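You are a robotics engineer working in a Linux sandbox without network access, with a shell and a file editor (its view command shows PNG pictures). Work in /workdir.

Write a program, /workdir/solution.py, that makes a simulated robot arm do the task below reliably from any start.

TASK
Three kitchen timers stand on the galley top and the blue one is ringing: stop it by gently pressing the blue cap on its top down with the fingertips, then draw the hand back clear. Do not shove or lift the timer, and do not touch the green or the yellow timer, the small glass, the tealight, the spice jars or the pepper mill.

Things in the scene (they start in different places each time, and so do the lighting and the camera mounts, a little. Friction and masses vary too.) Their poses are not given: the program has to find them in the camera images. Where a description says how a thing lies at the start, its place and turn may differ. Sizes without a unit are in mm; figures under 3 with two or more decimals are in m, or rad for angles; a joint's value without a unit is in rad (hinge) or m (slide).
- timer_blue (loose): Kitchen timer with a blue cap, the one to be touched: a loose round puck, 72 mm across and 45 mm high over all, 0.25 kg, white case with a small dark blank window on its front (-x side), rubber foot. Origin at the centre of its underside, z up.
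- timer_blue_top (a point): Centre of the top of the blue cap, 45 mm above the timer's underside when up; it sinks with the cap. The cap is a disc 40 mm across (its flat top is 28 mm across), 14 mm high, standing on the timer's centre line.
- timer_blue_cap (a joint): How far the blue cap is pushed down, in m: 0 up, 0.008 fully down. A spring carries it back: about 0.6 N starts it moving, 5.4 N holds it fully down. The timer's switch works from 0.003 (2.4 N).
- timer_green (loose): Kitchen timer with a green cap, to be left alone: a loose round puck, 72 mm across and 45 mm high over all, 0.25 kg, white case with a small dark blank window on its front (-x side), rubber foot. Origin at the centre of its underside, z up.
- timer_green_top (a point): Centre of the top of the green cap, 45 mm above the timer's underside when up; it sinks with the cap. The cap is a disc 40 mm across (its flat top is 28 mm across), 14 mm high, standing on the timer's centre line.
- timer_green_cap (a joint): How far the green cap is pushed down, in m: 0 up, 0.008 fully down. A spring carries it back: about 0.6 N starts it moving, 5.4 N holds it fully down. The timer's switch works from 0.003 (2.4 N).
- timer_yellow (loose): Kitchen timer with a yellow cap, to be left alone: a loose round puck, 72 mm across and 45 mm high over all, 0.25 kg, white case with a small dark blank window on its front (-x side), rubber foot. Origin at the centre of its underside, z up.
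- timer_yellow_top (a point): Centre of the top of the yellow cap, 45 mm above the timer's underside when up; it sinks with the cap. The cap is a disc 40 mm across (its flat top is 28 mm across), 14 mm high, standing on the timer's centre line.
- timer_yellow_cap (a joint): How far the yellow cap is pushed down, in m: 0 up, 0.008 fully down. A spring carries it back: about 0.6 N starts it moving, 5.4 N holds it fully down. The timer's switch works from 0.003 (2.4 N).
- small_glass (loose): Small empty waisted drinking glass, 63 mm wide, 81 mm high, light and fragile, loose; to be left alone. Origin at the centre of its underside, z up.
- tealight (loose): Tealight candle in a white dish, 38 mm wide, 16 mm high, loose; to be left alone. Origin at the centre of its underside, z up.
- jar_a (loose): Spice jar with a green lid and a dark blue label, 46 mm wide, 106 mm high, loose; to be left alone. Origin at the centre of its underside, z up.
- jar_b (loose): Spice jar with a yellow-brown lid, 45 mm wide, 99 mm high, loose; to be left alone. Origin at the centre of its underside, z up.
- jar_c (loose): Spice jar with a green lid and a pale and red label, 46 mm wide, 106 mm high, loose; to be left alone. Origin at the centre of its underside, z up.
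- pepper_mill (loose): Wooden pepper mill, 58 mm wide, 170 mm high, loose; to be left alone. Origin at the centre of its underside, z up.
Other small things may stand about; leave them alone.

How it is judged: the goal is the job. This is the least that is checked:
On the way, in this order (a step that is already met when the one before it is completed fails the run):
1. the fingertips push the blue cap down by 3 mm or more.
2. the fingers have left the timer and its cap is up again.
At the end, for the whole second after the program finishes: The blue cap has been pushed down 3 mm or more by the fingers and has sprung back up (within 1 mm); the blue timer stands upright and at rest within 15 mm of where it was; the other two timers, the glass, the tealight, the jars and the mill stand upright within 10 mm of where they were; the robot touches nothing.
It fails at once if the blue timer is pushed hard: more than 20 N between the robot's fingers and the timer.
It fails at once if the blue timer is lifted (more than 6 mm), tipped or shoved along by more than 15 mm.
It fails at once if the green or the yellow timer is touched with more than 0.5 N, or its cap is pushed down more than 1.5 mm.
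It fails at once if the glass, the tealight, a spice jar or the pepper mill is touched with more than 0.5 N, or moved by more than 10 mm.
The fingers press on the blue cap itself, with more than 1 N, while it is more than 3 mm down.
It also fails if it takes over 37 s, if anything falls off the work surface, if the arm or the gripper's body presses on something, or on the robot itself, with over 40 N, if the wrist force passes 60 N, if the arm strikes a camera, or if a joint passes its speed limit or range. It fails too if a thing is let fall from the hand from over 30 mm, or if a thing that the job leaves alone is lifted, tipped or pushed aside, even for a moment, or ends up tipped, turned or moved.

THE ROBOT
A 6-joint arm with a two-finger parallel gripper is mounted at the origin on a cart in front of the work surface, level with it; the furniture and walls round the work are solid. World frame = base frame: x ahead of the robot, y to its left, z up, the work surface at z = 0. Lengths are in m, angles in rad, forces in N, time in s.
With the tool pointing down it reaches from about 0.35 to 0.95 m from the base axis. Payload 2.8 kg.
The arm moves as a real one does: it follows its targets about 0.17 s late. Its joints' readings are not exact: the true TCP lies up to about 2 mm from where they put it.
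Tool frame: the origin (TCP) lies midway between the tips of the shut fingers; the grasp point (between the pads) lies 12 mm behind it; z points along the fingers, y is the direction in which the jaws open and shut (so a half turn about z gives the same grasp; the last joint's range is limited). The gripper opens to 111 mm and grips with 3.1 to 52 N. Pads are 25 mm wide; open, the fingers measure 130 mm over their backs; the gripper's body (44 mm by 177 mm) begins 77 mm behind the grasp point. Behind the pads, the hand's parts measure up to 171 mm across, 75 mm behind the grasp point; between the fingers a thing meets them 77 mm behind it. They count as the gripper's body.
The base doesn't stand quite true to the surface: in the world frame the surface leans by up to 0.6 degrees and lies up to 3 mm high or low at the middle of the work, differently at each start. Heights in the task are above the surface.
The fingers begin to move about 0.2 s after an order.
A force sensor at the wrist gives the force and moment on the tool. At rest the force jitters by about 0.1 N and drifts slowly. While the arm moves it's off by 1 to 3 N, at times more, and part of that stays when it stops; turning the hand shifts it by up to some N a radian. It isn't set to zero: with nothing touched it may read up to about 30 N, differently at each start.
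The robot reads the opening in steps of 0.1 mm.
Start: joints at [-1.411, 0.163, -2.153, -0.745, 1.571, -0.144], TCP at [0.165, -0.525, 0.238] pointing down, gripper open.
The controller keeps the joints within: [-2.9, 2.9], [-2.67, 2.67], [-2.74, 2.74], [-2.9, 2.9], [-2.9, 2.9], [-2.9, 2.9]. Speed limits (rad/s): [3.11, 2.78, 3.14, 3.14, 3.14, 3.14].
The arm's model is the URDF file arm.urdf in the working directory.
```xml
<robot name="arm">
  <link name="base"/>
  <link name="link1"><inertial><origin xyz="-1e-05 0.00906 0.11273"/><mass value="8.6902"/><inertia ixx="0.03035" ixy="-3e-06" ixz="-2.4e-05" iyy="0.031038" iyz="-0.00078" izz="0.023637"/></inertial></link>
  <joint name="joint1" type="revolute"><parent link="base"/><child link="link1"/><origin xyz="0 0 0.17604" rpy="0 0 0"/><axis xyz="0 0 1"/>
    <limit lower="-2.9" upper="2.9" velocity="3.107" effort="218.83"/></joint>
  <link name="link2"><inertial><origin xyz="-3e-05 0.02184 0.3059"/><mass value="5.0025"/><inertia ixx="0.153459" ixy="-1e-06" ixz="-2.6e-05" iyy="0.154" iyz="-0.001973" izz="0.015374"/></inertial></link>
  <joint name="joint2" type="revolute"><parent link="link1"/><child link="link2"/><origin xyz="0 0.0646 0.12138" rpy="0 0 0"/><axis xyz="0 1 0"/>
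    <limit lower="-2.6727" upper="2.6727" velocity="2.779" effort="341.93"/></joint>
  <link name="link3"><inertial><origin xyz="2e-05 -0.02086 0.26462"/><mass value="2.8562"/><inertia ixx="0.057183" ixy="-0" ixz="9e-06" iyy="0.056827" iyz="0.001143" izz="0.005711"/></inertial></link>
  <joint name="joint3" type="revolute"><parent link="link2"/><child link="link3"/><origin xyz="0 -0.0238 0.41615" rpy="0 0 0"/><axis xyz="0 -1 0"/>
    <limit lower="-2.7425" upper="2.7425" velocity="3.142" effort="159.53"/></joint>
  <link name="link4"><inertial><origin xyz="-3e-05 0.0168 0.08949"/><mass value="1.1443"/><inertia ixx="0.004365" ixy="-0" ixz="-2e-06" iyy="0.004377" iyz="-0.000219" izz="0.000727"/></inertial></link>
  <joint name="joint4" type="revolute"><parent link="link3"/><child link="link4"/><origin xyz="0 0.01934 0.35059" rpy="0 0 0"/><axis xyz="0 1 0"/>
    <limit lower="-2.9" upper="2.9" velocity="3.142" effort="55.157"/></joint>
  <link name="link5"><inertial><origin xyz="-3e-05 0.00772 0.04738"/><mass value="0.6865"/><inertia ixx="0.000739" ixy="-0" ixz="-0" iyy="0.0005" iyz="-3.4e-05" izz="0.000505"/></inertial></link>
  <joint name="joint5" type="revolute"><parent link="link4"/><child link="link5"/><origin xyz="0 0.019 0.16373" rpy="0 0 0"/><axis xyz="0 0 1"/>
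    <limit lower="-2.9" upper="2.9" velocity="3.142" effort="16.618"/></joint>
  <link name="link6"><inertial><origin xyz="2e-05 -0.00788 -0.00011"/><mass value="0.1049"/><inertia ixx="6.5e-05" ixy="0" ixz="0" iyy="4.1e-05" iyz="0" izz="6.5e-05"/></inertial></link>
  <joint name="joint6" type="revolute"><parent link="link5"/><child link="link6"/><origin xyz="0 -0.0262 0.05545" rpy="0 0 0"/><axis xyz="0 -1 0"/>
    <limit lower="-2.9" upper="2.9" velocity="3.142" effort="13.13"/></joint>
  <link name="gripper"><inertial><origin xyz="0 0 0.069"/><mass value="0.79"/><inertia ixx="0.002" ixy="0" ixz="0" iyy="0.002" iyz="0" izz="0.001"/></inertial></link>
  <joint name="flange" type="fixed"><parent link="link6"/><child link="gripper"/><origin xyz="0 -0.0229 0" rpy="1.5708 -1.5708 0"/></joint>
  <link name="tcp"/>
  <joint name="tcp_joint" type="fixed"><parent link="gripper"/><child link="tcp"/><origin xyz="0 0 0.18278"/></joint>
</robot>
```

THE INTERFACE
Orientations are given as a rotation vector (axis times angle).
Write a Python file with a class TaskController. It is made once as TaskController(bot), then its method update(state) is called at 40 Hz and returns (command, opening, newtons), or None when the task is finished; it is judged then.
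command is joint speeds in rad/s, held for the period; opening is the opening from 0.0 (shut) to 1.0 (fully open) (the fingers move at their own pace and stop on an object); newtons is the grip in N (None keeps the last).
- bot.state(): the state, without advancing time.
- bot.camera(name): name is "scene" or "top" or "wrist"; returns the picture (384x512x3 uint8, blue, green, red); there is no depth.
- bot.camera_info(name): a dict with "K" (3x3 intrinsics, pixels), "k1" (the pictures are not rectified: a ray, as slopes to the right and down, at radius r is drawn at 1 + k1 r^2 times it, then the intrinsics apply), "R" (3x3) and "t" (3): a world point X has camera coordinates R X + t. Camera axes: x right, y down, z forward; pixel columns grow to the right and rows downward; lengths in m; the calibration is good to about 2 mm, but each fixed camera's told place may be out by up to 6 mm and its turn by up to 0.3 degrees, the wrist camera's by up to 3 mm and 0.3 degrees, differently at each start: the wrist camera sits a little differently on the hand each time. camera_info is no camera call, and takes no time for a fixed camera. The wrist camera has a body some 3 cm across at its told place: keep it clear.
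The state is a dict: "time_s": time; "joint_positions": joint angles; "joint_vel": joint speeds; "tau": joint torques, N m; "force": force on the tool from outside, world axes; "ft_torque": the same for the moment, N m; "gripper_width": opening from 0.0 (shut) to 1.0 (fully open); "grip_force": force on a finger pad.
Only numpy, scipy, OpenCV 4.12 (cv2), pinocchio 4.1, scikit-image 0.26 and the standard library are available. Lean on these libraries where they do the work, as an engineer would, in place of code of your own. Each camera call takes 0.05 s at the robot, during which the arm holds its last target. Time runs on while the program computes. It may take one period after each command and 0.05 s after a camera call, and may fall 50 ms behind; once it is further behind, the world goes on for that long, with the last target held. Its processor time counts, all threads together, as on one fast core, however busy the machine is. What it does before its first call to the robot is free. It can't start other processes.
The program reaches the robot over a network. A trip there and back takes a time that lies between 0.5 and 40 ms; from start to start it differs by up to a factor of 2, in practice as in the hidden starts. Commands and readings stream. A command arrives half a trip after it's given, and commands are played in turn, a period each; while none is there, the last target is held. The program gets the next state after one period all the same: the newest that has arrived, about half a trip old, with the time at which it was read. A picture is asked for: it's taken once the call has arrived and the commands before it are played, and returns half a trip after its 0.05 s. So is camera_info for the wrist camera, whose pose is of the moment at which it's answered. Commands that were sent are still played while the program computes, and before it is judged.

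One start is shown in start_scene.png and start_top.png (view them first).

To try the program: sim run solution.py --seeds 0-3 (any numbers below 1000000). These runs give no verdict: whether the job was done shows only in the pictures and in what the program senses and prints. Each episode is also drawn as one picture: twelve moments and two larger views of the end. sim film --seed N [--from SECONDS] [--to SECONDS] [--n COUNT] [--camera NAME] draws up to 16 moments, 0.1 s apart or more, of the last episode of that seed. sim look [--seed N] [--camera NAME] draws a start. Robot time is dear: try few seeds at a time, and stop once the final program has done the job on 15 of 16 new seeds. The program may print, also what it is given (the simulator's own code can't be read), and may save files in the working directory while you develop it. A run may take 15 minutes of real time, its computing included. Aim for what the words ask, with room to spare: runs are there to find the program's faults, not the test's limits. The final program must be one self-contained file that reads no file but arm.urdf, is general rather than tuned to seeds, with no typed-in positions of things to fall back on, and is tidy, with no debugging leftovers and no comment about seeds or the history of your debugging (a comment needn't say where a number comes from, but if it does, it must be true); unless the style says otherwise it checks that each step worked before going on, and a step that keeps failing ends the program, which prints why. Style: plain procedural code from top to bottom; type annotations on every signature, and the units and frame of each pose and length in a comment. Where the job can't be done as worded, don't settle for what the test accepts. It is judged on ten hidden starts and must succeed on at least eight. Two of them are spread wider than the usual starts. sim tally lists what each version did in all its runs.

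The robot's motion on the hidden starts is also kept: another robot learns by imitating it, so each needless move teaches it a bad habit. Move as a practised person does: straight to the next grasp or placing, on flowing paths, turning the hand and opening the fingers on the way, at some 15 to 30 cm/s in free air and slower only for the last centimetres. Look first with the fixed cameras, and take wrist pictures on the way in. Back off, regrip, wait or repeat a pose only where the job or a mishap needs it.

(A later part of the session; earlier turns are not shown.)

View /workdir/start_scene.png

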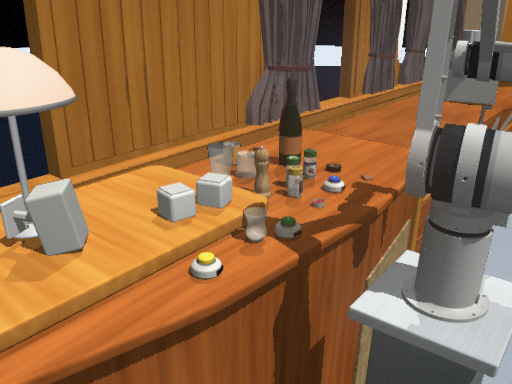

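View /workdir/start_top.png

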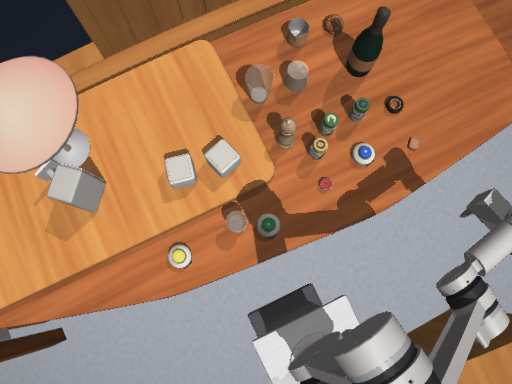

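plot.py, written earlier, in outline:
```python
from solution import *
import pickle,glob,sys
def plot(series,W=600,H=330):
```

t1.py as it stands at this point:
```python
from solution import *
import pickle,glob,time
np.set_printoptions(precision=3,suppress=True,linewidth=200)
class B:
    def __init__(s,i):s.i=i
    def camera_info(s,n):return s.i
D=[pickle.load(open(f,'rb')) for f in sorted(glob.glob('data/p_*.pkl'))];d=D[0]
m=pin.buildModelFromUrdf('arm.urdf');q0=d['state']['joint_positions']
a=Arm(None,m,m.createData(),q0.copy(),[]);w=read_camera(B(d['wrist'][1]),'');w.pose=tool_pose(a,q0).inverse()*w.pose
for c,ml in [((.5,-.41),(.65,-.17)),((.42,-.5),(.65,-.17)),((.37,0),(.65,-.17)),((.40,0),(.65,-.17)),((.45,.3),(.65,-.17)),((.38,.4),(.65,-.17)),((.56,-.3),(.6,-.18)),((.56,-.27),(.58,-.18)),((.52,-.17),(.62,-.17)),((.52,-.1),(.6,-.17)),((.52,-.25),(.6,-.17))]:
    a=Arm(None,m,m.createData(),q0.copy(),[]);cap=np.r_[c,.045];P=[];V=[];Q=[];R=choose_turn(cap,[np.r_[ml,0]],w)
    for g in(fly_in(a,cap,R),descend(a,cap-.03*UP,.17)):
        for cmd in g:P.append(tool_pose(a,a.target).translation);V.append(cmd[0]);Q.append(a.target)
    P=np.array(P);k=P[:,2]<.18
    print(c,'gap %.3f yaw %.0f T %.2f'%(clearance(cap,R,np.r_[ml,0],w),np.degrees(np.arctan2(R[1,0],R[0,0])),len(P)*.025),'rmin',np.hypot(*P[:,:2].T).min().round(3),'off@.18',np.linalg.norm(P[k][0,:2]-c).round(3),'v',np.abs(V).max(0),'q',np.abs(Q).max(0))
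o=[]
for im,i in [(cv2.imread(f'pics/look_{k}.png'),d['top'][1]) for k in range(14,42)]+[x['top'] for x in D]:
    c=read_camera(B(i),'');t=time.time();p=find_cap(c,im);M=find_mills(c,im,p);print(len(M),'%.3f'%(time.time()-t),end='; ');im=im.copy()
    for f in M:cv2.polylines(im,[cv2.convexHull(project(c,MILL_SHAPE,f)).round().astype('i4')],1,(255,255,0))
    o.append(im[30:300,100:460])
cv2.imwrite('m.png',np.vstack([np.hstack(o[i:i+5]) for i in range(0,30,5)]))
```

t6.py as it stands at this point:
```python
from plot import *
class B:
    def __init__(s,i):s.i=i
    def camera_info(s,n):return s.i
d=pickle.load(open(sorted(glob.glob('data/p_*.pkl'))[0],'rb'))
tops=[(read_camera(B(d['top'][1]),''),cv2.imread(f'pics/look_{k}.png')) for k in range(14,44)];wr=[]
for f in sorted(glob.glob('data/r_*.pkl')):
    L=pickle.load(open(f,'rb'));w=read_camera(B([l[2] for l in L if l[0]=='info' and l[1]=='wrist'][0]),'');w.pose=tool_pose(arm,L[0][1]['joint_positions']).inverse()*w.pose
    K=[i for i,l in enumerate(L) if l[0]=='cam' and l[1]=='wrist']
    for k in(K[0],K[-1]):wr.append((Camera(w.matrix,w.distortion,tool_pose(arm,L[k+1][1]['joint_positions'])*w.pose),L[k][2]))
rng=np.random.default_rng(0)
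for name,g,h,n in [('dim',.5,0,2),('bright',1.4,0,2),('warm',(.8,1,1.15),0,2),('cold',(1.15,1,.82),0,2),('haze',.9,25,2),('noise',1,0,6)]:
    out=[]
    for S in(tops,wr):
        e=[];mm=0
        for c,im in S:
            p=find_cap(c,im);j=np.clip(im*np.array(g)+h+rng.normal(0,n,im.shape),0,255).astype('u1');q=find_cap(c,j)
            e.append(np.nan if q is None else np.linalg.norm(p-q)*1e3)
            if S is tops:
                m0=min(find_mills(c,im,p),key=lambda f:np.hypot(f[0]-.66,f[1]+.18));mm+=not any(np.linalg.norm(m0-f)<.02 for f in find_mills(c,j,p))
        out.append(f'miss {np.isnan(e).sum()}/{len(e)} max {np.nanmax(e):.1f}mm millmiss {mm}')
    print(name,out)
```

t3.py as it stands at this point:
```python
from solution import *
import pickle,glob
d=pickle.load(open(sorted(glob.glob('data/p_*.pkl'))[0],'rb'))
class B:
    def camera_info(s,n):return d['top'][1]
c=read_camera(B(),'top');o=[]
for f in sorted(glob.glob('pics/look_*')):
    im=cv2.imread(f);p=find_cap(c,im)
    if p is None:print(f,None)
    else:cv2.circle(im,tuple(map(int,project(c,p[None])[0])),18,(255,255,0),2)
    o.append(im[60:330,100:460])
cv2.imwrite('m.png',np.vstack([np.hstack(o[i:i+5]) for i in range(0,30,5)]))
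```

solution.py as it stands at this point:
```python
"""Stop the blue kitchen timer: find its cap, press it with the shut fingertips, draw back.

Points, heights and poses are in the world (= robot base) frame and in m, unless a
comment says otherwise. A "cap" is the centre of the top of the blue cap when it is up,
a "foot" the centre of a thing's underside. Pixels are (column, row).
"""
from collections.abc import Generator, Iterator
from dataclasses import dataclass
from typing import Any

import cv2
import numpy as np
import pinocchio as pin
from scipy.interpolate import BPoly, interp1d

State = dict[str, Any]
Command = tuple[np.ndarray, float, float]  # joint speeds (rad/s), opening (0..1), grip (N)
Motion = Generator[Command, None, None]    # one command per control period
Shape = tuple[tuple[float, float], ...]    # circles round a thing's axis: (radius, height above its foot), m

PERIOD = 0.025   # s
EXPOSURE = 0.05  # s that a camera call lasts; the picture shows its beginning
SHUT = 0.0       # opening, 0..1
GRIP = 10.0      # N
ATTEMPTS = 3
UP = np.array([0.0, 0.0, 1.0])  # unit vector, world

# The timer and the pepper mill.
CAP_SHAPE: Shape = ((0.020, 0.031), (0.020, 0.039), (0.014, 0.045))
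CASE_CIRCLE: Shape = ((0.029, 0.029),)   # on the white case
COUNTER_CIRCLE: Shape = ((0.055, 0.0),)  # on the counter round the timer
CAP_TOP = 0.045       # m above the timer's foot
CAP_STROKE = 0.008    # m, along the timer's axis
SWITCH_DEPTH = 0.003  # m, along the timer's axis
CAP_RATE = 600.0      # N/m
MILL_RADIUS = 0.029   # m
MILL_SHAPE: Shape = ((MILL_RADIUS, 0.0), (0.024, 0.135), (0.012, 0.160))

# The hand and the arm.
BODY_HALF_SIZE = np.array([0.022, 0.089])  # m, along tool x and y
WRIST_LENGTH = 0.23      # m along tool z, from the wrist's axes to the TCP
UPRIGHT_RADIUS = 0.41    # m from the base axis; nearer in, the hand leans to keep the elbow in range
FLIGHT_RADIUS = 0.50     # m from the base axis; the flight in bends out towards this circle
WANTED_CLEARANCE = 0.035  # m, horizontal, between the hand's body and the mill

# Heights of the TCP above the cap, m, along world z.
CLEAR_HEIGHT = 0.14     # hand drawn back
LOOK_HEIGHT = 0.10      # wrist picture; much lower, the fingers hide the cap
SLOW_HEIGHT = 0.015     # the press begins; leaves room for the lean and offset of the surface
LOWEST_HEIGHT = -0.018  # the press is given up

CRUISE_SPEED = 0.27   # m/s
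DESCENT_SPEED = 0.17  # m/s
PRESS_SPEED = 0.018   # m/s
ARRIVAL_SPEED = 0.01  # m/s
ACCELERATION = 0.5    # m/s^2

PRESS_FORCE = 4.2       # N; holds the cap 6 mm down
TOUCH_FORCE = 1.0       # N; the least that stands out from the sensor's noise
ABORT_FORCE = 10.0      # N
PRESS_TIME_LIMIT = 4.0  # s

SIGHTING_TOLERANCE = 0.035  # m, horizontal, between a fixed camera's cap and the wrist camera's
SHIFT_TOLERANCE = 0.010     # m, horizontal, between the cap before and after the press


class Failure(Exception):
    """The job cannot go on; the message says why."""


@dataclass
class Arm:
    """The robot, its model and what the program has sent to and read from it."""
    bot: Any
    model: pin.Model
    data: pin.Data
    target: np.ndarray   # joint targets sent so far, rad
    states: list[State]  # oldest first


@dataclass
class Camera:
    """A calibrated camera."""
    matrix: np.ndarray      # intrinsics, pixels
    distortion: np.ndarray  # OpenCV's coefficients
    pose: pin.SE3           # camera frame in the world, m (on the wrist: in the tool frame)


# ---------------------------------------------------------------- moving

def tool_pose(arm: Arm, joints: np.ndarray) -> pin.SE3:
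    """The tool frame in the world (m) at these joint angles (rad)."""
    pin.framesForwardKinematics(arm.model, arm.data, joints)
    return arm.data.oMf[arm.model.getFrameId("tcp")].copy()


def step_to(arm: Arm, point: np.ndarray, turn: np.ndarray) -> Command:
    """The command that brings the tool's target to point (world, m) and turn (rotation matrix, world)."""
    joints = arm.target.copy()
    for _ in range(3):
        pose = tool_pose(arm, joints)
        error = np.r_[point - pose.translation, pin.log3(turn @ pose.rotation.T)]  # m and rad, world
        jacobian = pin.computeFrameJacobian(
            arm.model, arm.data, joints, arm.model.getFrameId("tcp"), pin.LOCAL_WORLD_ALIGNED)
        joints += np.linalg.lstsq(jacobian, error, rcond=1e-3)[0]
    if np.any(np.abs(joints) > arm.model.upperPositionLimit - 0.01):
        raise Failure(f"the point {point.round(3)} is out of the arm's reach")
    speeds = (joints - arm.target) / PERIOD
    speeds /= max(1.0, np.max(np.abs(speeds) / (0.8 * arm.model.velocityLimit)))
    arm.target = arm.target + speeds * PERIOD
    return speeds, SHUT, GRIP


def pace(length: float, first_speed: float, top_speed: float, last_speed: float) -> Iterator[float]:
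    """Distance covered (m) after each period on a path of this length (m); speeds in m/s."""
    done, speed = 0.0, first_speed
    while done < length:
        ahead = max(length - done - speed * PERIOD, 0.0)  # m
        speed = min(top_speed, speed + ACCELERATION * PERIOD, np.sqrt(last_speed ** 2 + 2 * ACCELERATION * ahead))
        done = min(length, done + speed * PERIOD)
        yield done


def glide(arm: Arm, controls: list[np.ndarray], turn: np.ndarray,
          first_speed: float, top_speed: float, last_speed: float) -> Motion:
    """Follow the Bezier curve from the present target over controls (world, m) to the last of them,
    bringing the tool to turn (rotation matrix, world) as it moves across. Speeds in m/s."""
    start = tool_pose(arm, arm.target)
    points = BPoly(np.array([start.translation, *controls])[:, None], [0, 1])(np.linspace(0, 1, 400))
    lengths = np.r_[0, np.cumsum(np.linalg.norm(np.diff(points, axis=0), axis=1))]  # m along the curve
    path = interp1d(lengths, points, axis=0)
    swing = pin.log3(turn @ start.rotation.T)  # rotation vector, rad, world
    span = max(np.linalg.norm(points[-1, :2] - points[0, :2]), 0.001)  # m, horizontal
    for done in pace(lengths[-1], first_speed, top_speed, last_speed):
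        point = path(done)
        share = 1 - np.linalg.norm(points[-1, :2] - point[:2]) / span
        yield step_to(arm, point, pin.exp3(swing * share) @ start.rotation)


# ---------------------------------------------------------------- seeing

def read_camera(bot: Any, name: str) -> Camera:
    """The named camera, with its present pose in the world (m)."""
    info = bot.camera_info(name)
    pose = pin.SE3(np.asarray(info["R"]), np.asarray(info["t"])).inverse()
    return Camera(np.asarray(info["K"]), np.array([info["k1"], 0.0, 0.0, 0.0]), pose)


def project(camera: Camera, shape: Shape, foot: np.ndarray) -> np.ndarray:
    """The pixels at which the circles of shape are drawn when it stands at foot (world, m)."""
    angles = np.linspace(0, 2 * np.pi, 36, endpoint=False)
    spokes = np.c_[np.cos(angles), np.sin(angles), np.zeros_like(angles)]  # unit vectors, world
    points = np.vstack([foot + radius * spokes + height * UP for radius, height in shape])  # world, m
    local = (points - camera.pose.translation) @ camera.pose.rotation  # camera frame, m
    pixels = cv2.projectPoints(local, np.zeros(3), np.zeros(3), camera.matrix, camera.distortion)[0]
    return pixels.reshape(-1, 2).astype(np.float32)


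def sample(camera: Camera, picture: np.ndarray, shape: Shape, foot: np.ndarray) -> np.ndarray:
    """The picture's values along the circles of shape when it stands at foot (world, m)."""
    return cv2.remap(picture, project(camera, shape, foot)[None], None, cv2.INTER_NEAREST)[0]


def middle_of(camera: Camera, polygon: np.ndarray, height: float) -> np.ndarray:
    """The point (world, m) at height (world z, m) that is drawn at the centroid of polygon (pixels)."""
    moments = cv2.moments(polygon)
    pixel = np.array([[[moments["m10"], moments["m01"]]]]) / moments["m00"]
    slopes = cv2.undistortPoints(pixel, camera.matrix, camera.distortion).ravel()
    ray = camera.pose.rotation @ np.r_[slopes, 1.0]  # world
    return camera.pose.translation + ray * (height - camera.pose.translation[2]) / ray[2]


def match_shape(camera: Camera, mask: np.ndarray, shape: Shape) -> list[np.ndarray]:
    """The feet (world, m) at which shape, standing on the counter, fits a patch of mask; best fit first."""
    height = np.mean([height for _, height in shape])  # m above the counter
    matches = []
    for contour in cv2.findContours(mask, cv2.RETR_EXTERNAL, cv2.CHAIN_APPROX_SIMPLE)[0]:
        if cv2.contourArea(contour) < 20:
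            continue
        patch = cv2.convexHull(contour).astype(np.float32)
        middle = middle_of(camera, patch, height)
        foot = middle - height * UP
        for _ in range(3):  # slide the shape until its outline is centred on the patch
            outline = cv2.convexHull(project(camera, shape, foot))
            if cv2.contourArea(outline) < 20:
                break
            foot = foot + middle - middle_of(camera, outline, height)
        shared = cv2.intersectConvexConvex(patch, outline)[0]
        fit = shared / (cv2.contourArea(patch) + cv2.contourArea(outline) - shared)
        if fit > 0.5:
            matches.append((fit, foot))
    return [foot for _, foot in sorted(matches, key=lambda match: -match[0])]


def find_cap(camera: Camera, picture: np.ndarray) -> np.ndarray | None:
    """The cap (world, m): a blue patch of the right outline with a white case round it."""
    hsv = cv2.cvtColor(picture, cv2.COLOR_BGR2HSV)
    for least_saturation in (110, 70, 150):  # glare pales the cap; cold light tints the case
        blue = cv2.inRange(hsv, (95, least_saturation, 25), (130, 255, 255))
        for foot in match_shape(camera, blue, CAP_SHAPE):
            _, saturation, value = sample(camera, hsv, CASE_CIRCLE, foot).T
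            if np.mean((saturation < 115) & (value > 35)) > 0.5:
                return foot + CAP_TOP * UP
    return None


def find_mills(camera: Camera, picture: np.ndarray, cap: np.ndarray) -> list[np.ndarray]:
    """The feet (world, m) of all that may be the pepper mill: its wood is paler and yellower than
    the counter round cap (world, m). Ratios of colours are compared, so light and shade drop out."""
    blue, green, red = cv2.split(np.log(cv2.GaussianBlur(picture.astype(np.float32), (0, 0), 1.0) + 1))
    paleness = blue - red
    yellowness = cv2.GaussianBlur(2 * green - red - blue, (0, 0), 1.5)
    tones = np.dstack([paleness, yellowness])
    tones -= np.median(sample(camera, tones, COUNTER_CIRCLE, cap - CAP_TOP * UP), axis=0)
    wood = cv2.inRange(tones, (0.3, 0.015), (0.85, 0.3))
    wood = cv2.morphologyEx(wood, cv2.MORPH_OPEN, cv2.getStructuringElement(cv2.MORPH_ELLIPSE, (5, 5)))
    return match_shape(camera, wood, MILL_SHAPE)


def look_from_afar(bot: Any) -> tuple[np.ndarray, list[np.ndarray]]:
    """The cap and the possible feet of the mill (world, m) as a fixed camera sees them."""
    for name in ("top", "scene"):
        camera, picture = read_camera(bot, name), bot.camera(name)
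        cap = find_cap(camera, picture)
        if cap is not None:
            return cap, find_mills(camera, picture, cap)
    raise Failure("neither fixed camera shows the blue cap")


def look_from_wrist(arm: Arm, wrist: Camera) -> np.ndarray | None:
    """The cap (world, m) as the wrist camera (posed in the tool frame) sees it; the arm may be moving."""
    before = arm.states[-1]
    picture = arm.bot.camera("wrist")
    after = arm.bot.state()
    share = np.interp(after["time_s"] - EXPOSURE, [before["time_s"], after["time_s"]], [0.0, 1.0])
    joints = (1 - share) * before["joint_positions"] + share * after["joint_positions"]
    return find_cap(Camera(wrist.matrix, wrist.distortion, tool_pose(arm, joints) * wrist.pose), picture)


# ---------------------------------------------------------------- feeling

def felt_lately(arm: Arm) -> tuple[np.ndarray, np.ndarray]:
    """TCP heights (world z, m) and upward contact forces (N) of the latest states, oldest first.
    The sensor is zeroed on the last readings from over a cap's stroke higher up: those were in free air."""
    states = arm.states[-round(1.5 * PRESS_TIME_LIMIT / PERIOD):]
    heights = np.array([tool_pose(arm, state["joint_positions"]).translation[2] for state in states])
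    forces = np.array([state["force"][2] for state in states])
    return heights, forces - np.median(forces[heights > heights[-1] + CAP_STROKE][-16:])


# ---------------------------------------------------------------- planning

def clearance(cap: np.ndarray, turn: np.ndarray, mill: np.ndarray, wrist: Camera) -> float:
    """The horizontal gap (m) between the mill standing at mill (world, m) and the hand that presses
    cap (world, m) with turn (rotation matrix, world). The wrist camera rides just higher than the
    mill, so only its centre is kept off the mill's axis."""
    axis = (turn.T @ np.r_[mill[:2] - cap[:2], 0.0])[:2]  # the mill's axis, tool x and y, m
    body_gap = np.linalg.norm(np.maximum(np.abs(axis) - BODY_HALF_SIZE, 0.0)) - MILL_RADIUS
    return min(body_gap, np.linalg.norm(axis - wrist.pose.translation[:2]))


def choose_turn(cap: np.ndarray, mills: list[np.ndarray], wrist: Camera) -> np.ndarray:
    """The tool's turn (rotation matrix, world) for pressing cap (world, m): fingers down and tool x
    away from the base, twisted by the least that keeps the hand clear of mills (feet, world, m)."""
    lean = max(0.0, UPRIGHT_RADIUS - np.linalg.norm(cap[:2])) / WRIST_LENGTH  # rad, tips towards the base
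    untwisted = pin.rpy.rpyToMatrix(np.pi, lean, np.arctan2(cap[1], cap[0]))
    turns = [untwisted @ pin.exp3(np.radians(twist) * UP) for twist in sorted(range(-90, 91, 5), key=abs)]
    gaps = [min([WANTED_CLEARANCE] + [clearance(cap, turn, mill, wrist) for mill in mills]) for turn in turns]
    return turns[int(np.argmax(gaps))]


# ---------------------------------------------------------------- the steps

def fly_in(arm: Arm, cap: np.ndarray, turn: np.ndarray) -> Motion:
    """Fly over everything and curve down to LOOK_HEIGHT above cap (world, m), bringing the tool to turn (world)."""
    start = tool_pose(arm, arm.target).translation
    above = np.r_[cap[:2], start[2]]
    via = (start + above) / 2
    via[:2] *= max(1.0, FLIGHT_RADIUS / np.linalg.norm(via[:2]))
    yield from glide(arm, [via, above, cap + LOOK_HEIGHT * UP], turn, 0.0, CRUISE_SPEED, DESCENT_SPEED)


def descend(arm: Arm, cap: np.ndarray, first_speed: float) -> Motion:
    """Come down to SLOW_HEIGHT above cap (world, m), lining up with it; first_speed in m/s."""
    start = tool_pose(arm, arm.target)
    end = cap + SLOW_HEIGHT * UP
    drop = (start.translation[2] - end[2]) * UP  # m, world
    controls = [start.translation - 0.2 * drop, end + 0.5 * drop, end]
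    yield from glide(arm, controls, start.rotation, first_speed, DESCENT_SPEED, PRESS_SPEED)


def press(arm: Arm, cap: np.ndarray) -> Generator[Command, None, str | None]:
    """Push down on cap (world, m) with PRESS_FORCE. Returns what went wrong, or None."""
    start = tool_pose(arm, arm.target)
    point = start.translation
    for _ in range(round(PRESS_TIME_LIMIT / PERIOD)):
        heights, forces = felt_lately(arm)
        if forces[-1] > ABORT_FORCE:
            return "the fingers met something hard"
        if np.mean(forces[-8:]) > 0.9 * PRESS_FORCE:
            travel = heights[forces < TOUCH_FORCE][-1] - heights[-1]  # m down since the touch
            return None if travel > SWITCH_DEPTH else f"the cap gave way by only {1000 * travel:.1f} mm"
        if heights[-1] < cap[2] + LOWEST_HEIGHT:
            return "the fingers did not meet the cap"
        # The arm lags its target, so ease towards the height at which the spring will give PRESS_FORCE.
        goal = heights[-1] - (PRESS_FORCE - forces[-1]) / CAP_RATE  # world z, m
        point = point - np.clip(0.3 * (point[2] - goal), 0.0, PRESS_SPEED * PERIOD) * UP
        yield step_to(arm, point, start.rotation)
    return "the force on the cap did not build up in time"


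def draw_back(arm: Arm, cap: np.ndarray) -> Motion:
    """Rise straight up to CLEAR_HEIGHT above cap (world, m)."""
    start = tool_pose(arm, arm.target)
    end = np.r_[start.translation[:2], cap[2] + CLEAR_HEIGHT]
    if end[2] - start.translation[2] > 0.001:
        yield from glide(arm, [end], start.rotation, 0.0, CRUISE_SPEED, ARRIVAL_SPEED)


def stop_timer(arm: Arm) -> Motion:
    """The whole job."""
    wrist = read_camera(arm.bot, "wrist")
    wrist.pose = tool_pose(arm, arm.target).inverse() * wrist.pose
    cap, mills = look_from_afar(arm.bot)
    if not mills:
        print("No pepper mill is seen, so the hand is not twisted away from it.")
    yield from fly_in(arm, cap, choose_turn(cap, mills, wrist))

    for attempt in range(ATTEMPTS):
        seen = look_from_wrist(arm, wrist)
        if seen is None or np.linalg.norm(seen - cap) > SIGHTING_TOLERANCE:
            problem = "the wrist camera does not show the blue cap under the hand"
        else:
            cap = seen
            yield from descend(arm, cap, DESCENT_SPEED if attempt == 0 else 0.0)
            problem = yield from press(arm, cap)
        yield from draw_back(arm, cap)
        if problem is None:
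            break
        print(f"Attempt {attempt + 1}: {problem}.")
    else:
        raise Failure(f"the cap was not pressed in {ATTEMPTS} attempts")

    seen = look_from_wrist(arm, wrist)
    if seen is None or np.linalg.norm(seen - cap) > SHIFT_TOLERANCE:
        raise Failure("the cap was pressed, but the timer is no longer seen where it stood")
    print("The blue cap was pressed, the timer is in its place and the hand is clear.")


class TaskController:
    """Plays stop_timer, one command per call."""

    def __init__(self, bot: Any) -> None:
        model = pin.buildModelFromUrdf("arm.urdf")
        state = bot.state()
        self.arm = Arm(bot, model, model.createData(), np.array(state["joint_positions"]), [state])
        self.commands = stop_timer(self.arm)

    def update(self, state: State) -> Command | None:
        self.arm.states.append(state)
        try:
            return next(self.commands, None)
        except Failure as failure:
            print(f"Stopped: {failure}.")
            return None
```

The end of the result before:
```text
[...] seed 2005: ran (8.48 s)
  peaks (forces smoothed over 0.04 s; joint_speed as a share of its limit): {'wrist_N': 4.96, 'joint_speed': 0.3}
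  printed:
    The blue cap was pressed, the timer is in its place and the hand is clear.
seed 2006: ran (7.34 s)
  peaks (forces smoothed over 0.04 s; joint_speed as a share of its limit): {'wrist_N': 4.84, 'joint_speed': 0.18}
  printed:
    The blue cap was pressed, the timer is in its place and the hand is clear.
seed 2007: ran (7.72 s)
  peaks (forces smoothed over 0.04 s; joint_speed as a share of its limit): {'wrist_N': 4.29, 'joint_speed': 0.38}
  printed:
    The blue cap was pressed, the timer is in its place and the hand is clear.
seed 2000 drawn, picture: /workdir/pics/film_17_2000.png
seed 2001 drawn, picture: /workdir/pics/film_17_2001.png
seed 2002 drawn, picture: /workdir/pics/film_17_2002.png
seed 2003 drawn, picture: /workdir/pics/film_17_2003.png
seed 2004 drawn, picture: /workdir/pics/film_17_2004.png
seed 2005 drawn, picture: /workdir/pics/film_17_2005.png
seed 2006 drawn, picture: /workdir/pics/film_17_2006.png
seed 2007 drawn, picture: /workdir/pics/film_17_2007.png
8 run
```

```bash
cd /workdir; cat solution.py shim.py > dev.py; sim run dev.py --seeds 2000; python3 plot.py 1
```

View /workdir/w.png

```text
seed 2000: ran (8.47 s)
  peaks (forces smoothed over 0.04 s; joint_speed as a share of its limit): {'wrist_N': 4.24, 'joint_speed': 0.41}
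  printed:
    find_cap [0.4303, -0.0255, 0.045]
    find_mills [[0.7051, -0.2125, -0.0], [0.8461, -0.3359, 0.0]]
    find_cap None
    force -0.14 travel 0.0 z 0.183 t 2.6417
    Attempt 1: the wrist camera does not show the blue cap under the hand.
    find_cap [0.4275, -0.0309, 0.045]
    force 3.86 travel 0.005 z 0.0408 t 5.9583
    find_cap [0.4263, -0.033, 0.045]
    The blue cap was pressed, the timer is in its place and the hand is clear.
seed 2000 drawn, picture: /workdir/pics/film_18_2000.png
1 run
low [ 0.42662723 -0.03067603  0.04075291] ref [ 0.42752787 -0.03091299  0.04713078] end err [ 0.00103854 -0.00026883 -0.00626595]
```

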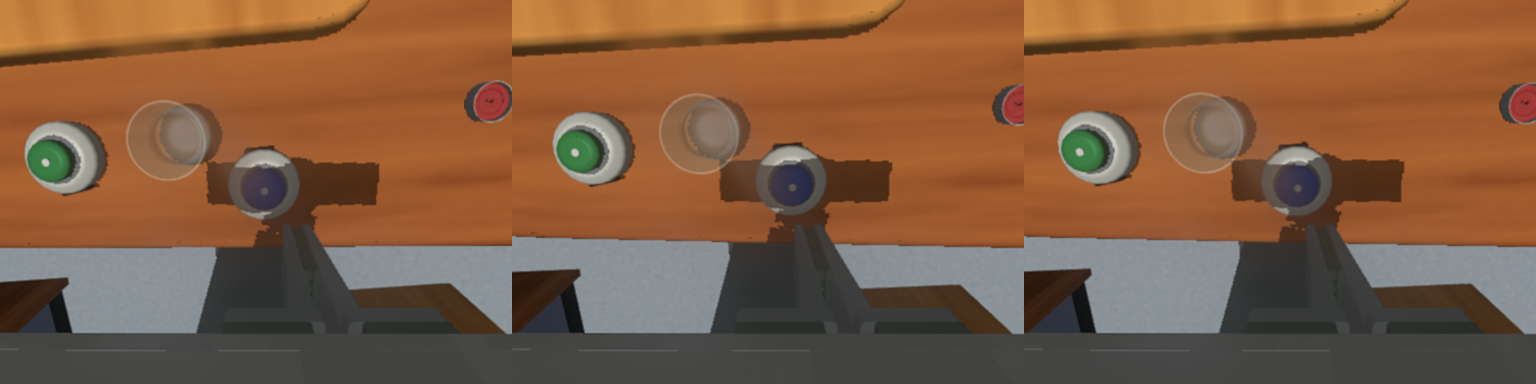

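```bash
cd /workdir; python3 - <<'E'
s=open('solution.py').read()
a=s.index("def match_shape");b=s.index("def find_mills")
s=s[:a]+'''def match_shape(camera: Camera, masks: list[np.ndarray], shape: Shape) -> list[np.ndarray]:
    """The feet (world, m) at which shape, standing on the counter, fits a patch of a mask; best fit first."""
    height = np.mean([height for _, height in shape])  # m above the counter
    contours = [contour for mask in masks
                for contour in cv2.findContours(mask, cv2.RETR_EXTERNAL, cv2.CHAIN_APPROX_SIMPLE)[0]]
    matches = []
    for contour in contours:
        patch = cv2.convexHull(contour).astype(np.float32)
        if cv2.contourArea(contour) < max(30.0, 0.7 * cv2.contourArea(patch)):  # tiny or ragged
            continue
        middle = middle_of(camera, patch, height)
        foot = middle - height * UP
        for _ in range(3):  # slide the shape until its outline is centred on the patch
            outline = cv2.convexHull(project(camera, shape, foot))
            if cv2.contourArea(outline) < 20:
                break
            foot = foot + middle - middle_of(camera, outline, height)
        shared = cv2.intersectConvexConvex(patch, outline)[0]
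        fit = shared / (cv2.contourArea(patch) + cv2.contourArea(outline) - shared)
        if fit > 0.5:
            matches.append((fit, foot))
    return [foot for _, foot in sorted(matches, key=lambda match: -match[0])]


def find_cap(camera: Camera, picture: np.ndarray) -> np.ndarray | None:
    """The cap (world, m): a blue patch of the right outline with a white case round it.
    Shade and haze weaken the blue, so it is outlined at several levels."""
    smooth = cv2.GaussianBlur(picture, (3, 3), 0)
    blueness = cv2.subtract(smooth[..., 0], np.maximum(smooth[..., 1], smooth[..., 2]))
    saturation = cv2.cvtColor(smooth, cv2.COLOR_BGR2HSV)[..., 1]
    masks = [cv2.inRange(blueness, level, 255) for level in (6, 12, 24, 40, 65)]
    for foot in match_shape(camera, masks, CAP_SHAPE):
        cap_blueness = np.median(sample(camera, blueness, CAP_CIRCLE, foot))
        white = ((sample(camera, blueness, CASE_CIRCLE, foot) < 0.5 * cap_blueness)
                 & (sample(camera, saturation, CASE_CIRCLE, foot) < 115))
        if np.mean(white) > 0.5:
            return foot + CAP_TOP * UP
    return None


'''+s[b:]
s=s.replace("match_shape(camera, wood, MILL","match_shape(camera, [wood], MILL").replace("CASE_CIRCLE: Shape =","CAP_CIRCLE: Shape = ((0.010, 0.045),)    # on the cap's flat top\nCASE_CIRCLE: Shape =")
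open('solution.py','w').write(s)
E
sed -i "s/('noise',1,0,6)\]/('noise',1,0,6),('fog',.55,50,3)]/" t6.py; python3 t6.py; python3 t1.py | tail -1
cat > t7.py <<'E'
from plot import *
import time
np.set_printoptions(precision=4,suppress=True)
class B:
    def __init__(s,i):s.i=i
    def camera_info(s,n):return s.i
for f in sorted(glob.glob('data/p_*.pkl')):
    d=pickle.load(open(f,'rb'));print('scene',find_cap(read_camera(B(d['scene'][1]),''),d['scene'][0]))
for f in sorted(glob.glob('data/r_*.pkl')):
    L=pickle.load(open(f,'rb'));w=read_camera(B([l[2] for l in L if l[0]=='info' and l[1]=='wrist'][0]),'');w.pose=tool_pose(arm,L[0][1]['joint_positions']).inverse()*w.pose
    c=read_camera(B([l[2] for l in L if l[0]=='info' and l[1]=='top'][0]),'');im=[l[2] for l in L if l[0]=='cam'][0];p=find_cap(c,im);print(p,len(find_mills(c,im,p)),end=' | ')
    K=[i for i,l in enumerate(L) if l[0]=='cam' and l[1]=='wrist']
    for k in(K[0],K[-1]):
        class R:
            camera=lambda s,n:L[k][2]
            state=lambda s:L[k+1][1]
        a=Arm(R(),m,m.createData(),None,[L[k+2][1]]);t=time.time();print(look_from_wrist(a,w),'%.0fms'%(1e3*(time.time()-t)),end=' ')
    print()
E
python3 t7.py
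```

```bash
cd /workdir; mkdir -p old; mv pics/look_4[4-9].png old/; python3 t3.py
```

View /workdir/m.png

```text
dim ['miss 0/30 max 1.0mm millmiss 1', 'miss 1/16 max 1.5mm millmiss 0']
bright ['miss 0/30 max 0.8mm millmiss 9', 'miss 0/16 max 0.7mm millmiss 0']
warm ['miss 0/30 max 1.4mm millmiss 0', 'miss 2/16 max 0.3mm millmiss 0']
cold ['miss 0/30 max 453.1mm millmiss 0', 'miss 0/16 max 2.8mm millmiss 0']
haze ['miss 0/30 max 0.9mm millmiss 0', 'miss 0/16 max 0.3mm millmiss 0']
noise ['miss 0/30 max 0.7mm millmiss 2', 'miss 0/16 max 1.1mm millmiss 0']
fog ['miss 0/30 max 0.8mm millmiss 15', 'miss 1/16 max 0.8mm millmiss 0']
4 0.016; 1 0.009; 2 0.011; 1 0.009; 1 0.013; 1 0.012; 1 0.009; 1 0.010; 1 0.009; 1 0.012; 1 0.010; 1 0.011; 1 0.010; 1 0.010; 1 0.011; 1 0.010; 1 0.012; 1 0.013; 1 0.013; 1 0.010; 1 0.009; 2 0.015; 3 0.011; 1 0.010; 1 0.009; 2 0.011; 1 0.010; 2 0.010; 1 0.014; 1 0.010; scene [ 0.5002 -0.4009  0.045 ]
scene [0.4923 0.258  0.045 ]
[ 0.4973 -0.409   0.045 ] 1 | [ 0.5056 -0.4081  0.045 ] 5ms [ 0.5038 -0.4081  0.045 ] 5ms 
[0.4936 0.264  0.045 ] 1 | [0.4926 0.2615 0.045 ] 4ms [0.4915 0.261  0.045 ] 3ms 
[ 0.5214 -0.3551  0.045 ] 1 | [ 0.5264 -0.3554  0.045 ] 4ms [ 0.5264 -0.3547  0.045 ] 4ms 
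[0.4306 0.067  0.045 ] 1 | [0.4291 0.0714 0.045 ] 4ms [0.4297 0.071  0.045 ] 3ms 
[ 0.411  -0.1559  0.045 ] 1 | [ 0.4145 -0.1517  0.045 ] 4ms [ 0.4154 -0.1528  0.045 ] 4ms 
[ 0.5849 -0.3187  0.045 ] 2 | [ 0.5892 -0.3136  0.045 ] 5ms [ 0.588  -0.3129  0.045 ] 4ms 
[0.4306 0.067  0.045 ] 1 | [0.4286 0.0713 0.045 ] 3ms [0.4267 0.0717 0.045 ] 3ms 
[ 0.4307 -0.025   0.045 ] 2 | [ 0.4266 -0.0312  0.045 ] 3ms [ 0.4257 -0.0297  0.045 ] 3ms
```

```text
Traceback (most recent call last):
  File "/workdir/t3.py", line 10, in <module>
    else:cv2.circle(im,tuple(map(int,project(c,p[None])[0])),18,(255,255,0),2)
                                     ~~~~~~~^^^^^^^^^^^
TypeError: project() missing 1 required positional argument: 'foot'
```

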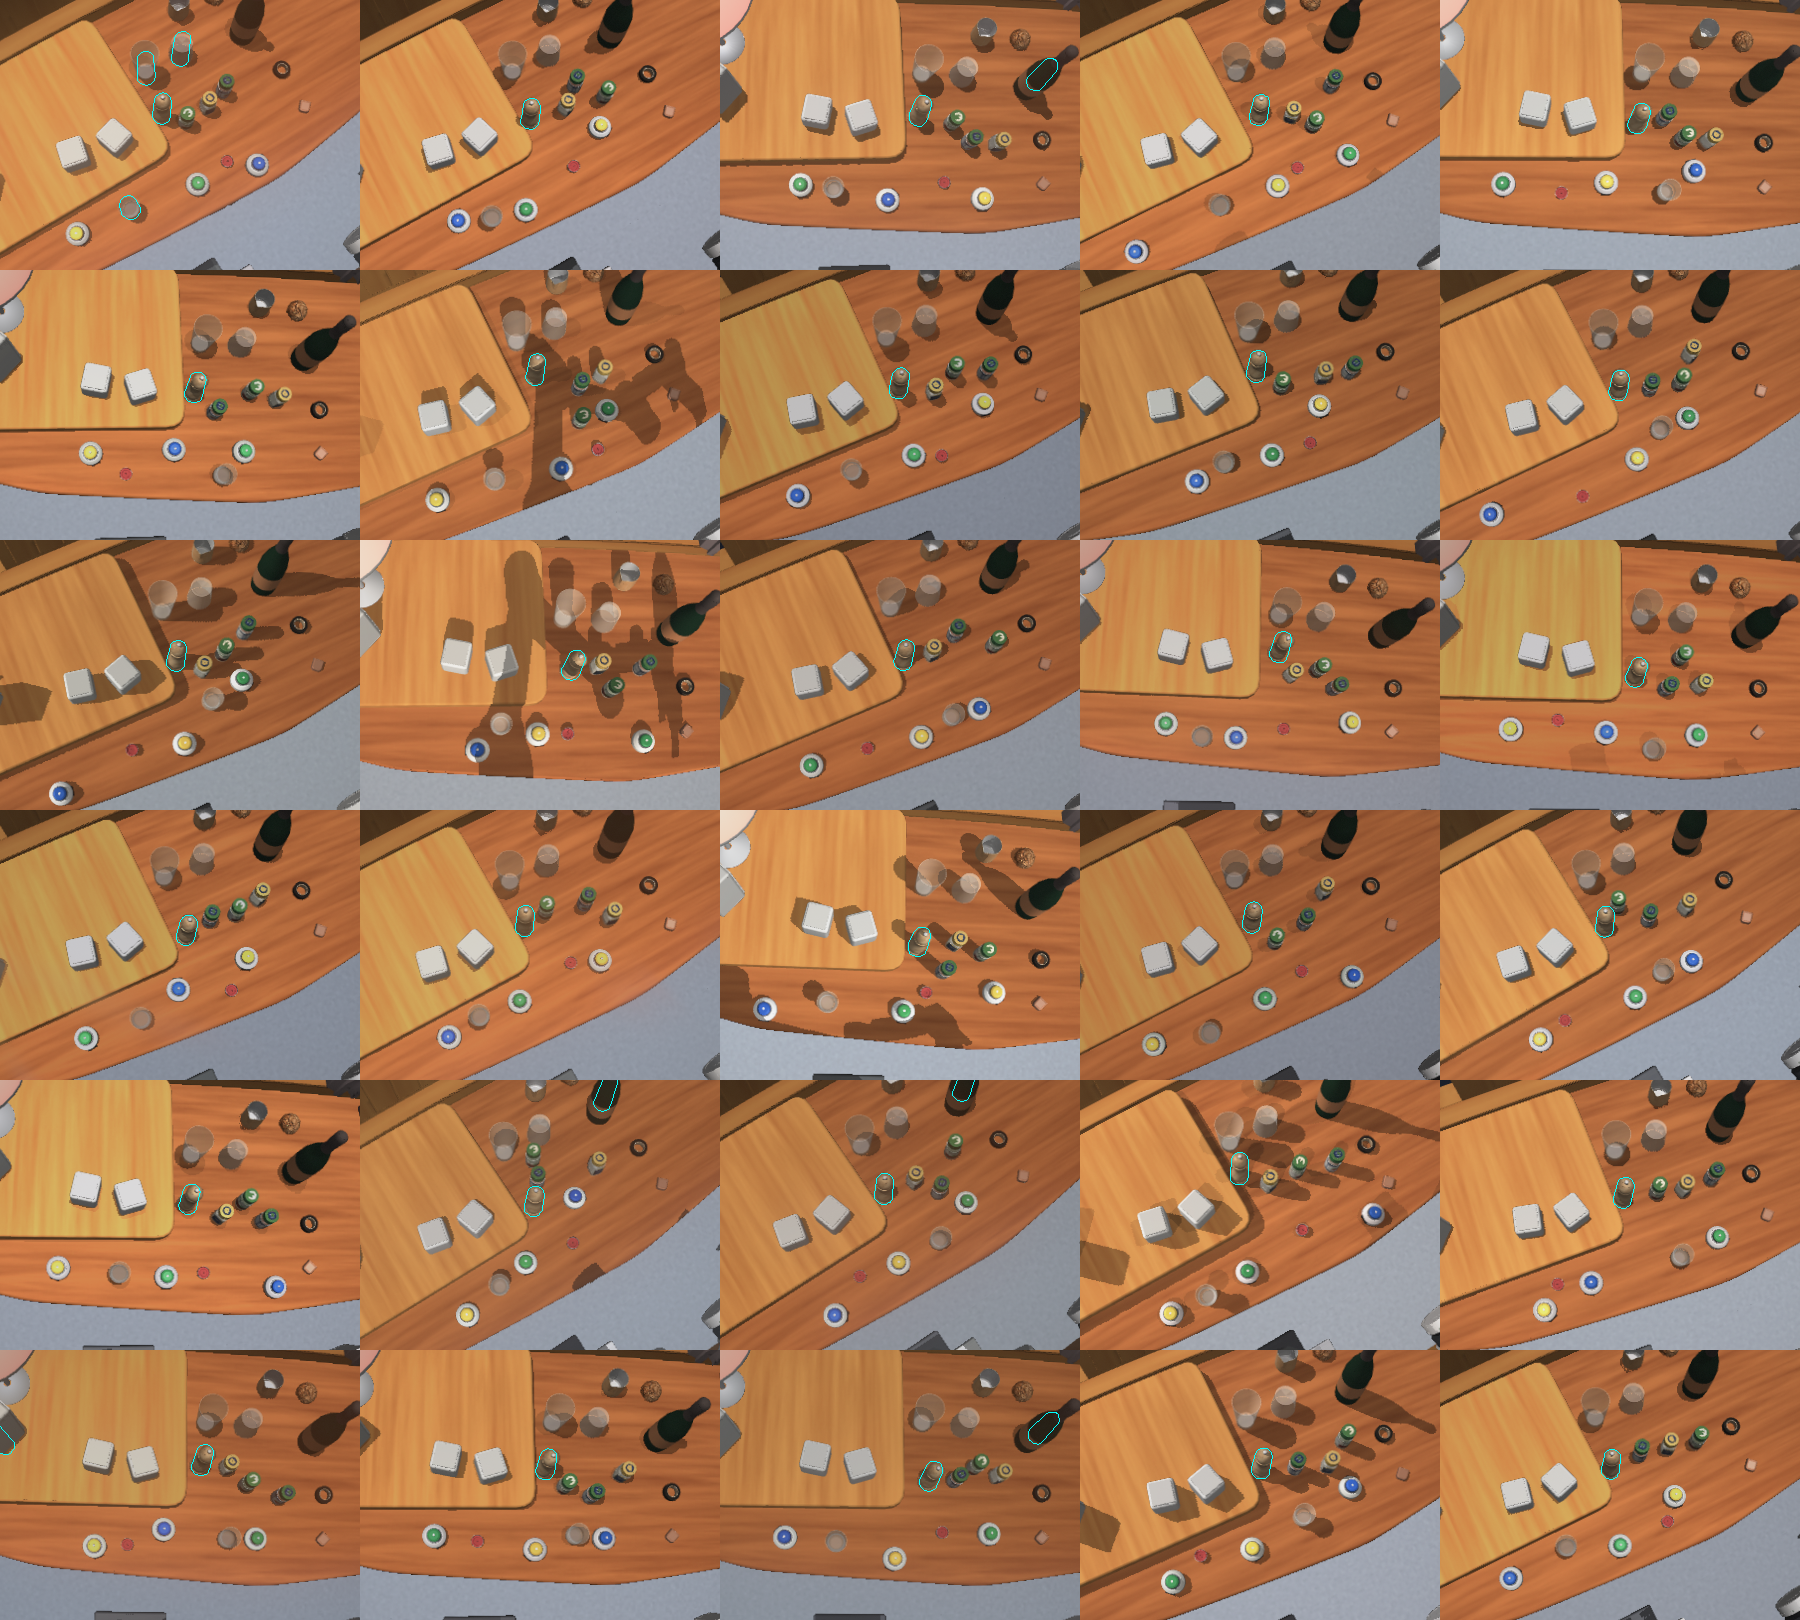

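```bash
cd /workdir; python3 - <<'E'
s=open('solution.py').read()
a=s.index("def find_cap");b=s.index("def find_mills")
s=s[:a]+'''def find_cap(camera: Camera, picture: np.ndarray) -> np.ndarray | None:
    """The cap (world, m): the bluest patch that has the right outline and a white case round it.
    Shade and haze weaken the blue, so it is outlined at several levels."""
    smooth = cv2.GaussianBlur(picture, (3, 3), 0)
    blue, green, red = cv2.split(smooth.astype(np.float32))
    blueness = blue - np.maximum(green, red)
    saturation = cv2.cvtColor(smooth, cv2.COLOR_BGR2HSV)[..., 1]
    masks = [cv2.inRange(blueness, level, 255) for level in (-8, 2, 12, 24, 40, 65)]
    cap, to_beat = None, 0.0
    for foot in match_shape(camera, masks, CAP_SHAPE):
        strength = np.median(sample(camera, blueness, CAP_CIRCLE, foot))
        white = ((sample(camera, blueness, CASE_CIRCLE, foot) < 0.5 * strength - 5)
                 & (sample(camera, saturation, CASE_CIRCLE, foot) < 115))
        if strength > to_beat and np.mean(white) > 0.5:
            cap, to_beat = foot + CAP_TOP * UP, 1.3 * strength  # a worse fit must be clearly bluer
    return cap


'''+s[b:]
open('solution.py','w').write(s)
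E
python3 t6.py; python3 t7.py
python3 - <<'E'
import pickle,glob,numpy as np
L=pickle.load(open(sorted(glob.glob('/workdir/data/r_*'))[-1],'rb'));im=[l[2] for l in L if l[0]=='cam'][1].astype(int)
print((im[...,0]-im[...,1:].max(-1))[183,225:305:4])
E
for s in $(seq 130 149); do sim look --seed $s --camera top >/dev/null; done
cat > t3.py <<'E'
from solution import *
import pickle,glob
d=pickle.load(open(sorted(glob.glob('data/p_*.pkl'))[0],'rb'))
class B:
    def camera_info(s,n):return d['top'][1]
c=read_camera(B(),'top');o=[]
for f in sorted(glob.glob('pics/look_*')):
    im=cv2.imread(f);p=find_cap(c,im)
    if p is None:print(f,None)
    else:
        for M in find_mills(c,im,p):cv2.polylines(im,[cv2.convexHull(project(c,MILL_SHAPE,M)).round().astype('i4')],1,(0,255,0))
        cv2.polylines(im,[project(c,COUNTER_CIRCLE,p).astype('i4')],1,(255,255,0),2)
    o.append(cv2.resize(im[80:310,120:420],None,fx=.85,fy=.85))
print(len(o));o+=[o[0]*0]*(-len(o)%7)
cv2.imwrite('m.png',np.vstack([np.hstack(o[i:i+7]) for i in range(0,len(o),7)]))
E
python3 t3.py
```

View /workdir/m.png

```text
dim ['miss 0/30 max 1.4mm millmiss 1', 'miss 0/16 max 1.5mm millmiss 0']
bright ['miss 0/30 max 0.8mm millmiss 9', 'miss 0/16 max 0.6mm millmiss 0']
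warm ['miss 0/30 max 1.2mm millmiss 0', 'miss 2/16 max 0.8mm millmiss 0']
cold ['miss 0/30 max 1.6mm millmiss 0', 'miss 0/16 max 1.2mm millmiss 0']
haze ['miss 0/30 max 0.9mm millmiss 0', 'miss 0/16 max 1.5mm millmiss 0']
noise ['miss 0/30 max 0.7mm millmiss 2', 'miss 0/16 max 1.6mm millmiss 0']
fog ['miss 0/30 max 1.3mm millmiss 15', 'miss 0/16 max 1.5mm millmiss 0']
scene [ 0.5    -0.4003  0.045 ]
scene [0.4923 0.258  0.045 ]
[ 0.4973 -0.409   0.045 ] 1 | [ 0.5056 -0.4081  0.045 ] 8ms [ 0.5038 -0.4081  0.045 ] 8ms 
[0.4936 0.264  0.045 ] 1 | [0.4926 0.2615 0.045 ] 8ms [0.4915 0.261  0.045 ] 5ms 
[ 0.5214 -0.3551  0.045 ] 1 | [ 0.5264 -0.3554  0.045 ] 8ms [ 0.5264 -0.3547  0.045 ] 8ms 
[0.4306 0.067  0.045 ] 1 | [0.4291 0.0714 0.045 ] 7ms [0.4298 0.0709 0.045 ] 6ms 
[ 0.411  -0.1559  0.045 ] 1 | [ 0.4145 -0.1517  0.045 ] 9ms [ 0.4154 -0.1528  0.045 ] 7ms 
[ 0.5849 -0.3187  0.045 ] 2 | [ 0.5892 -0.3136  0.045 ] 9ms [ 0.588  -0.3129  0.045 ] 8ms 
[0.4306 0.067  0.045 ] 1 | [0.4286 0.0713 0.045 ] 6ms [0.4267 0.0715 0.045 ] 6ms 
[ 0.4307 -0.025   0.045 ] 2 | [ 0.4284 -0.0291  0.045 ] 5ms [ 0.4259 -0.0285  0.045 ] 5ms 
[-52 -22 -23 -24 -25  -8  -3   1   4   8  10  13  17  20  21  -7  -9  -9
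  -8 -52]
50
```

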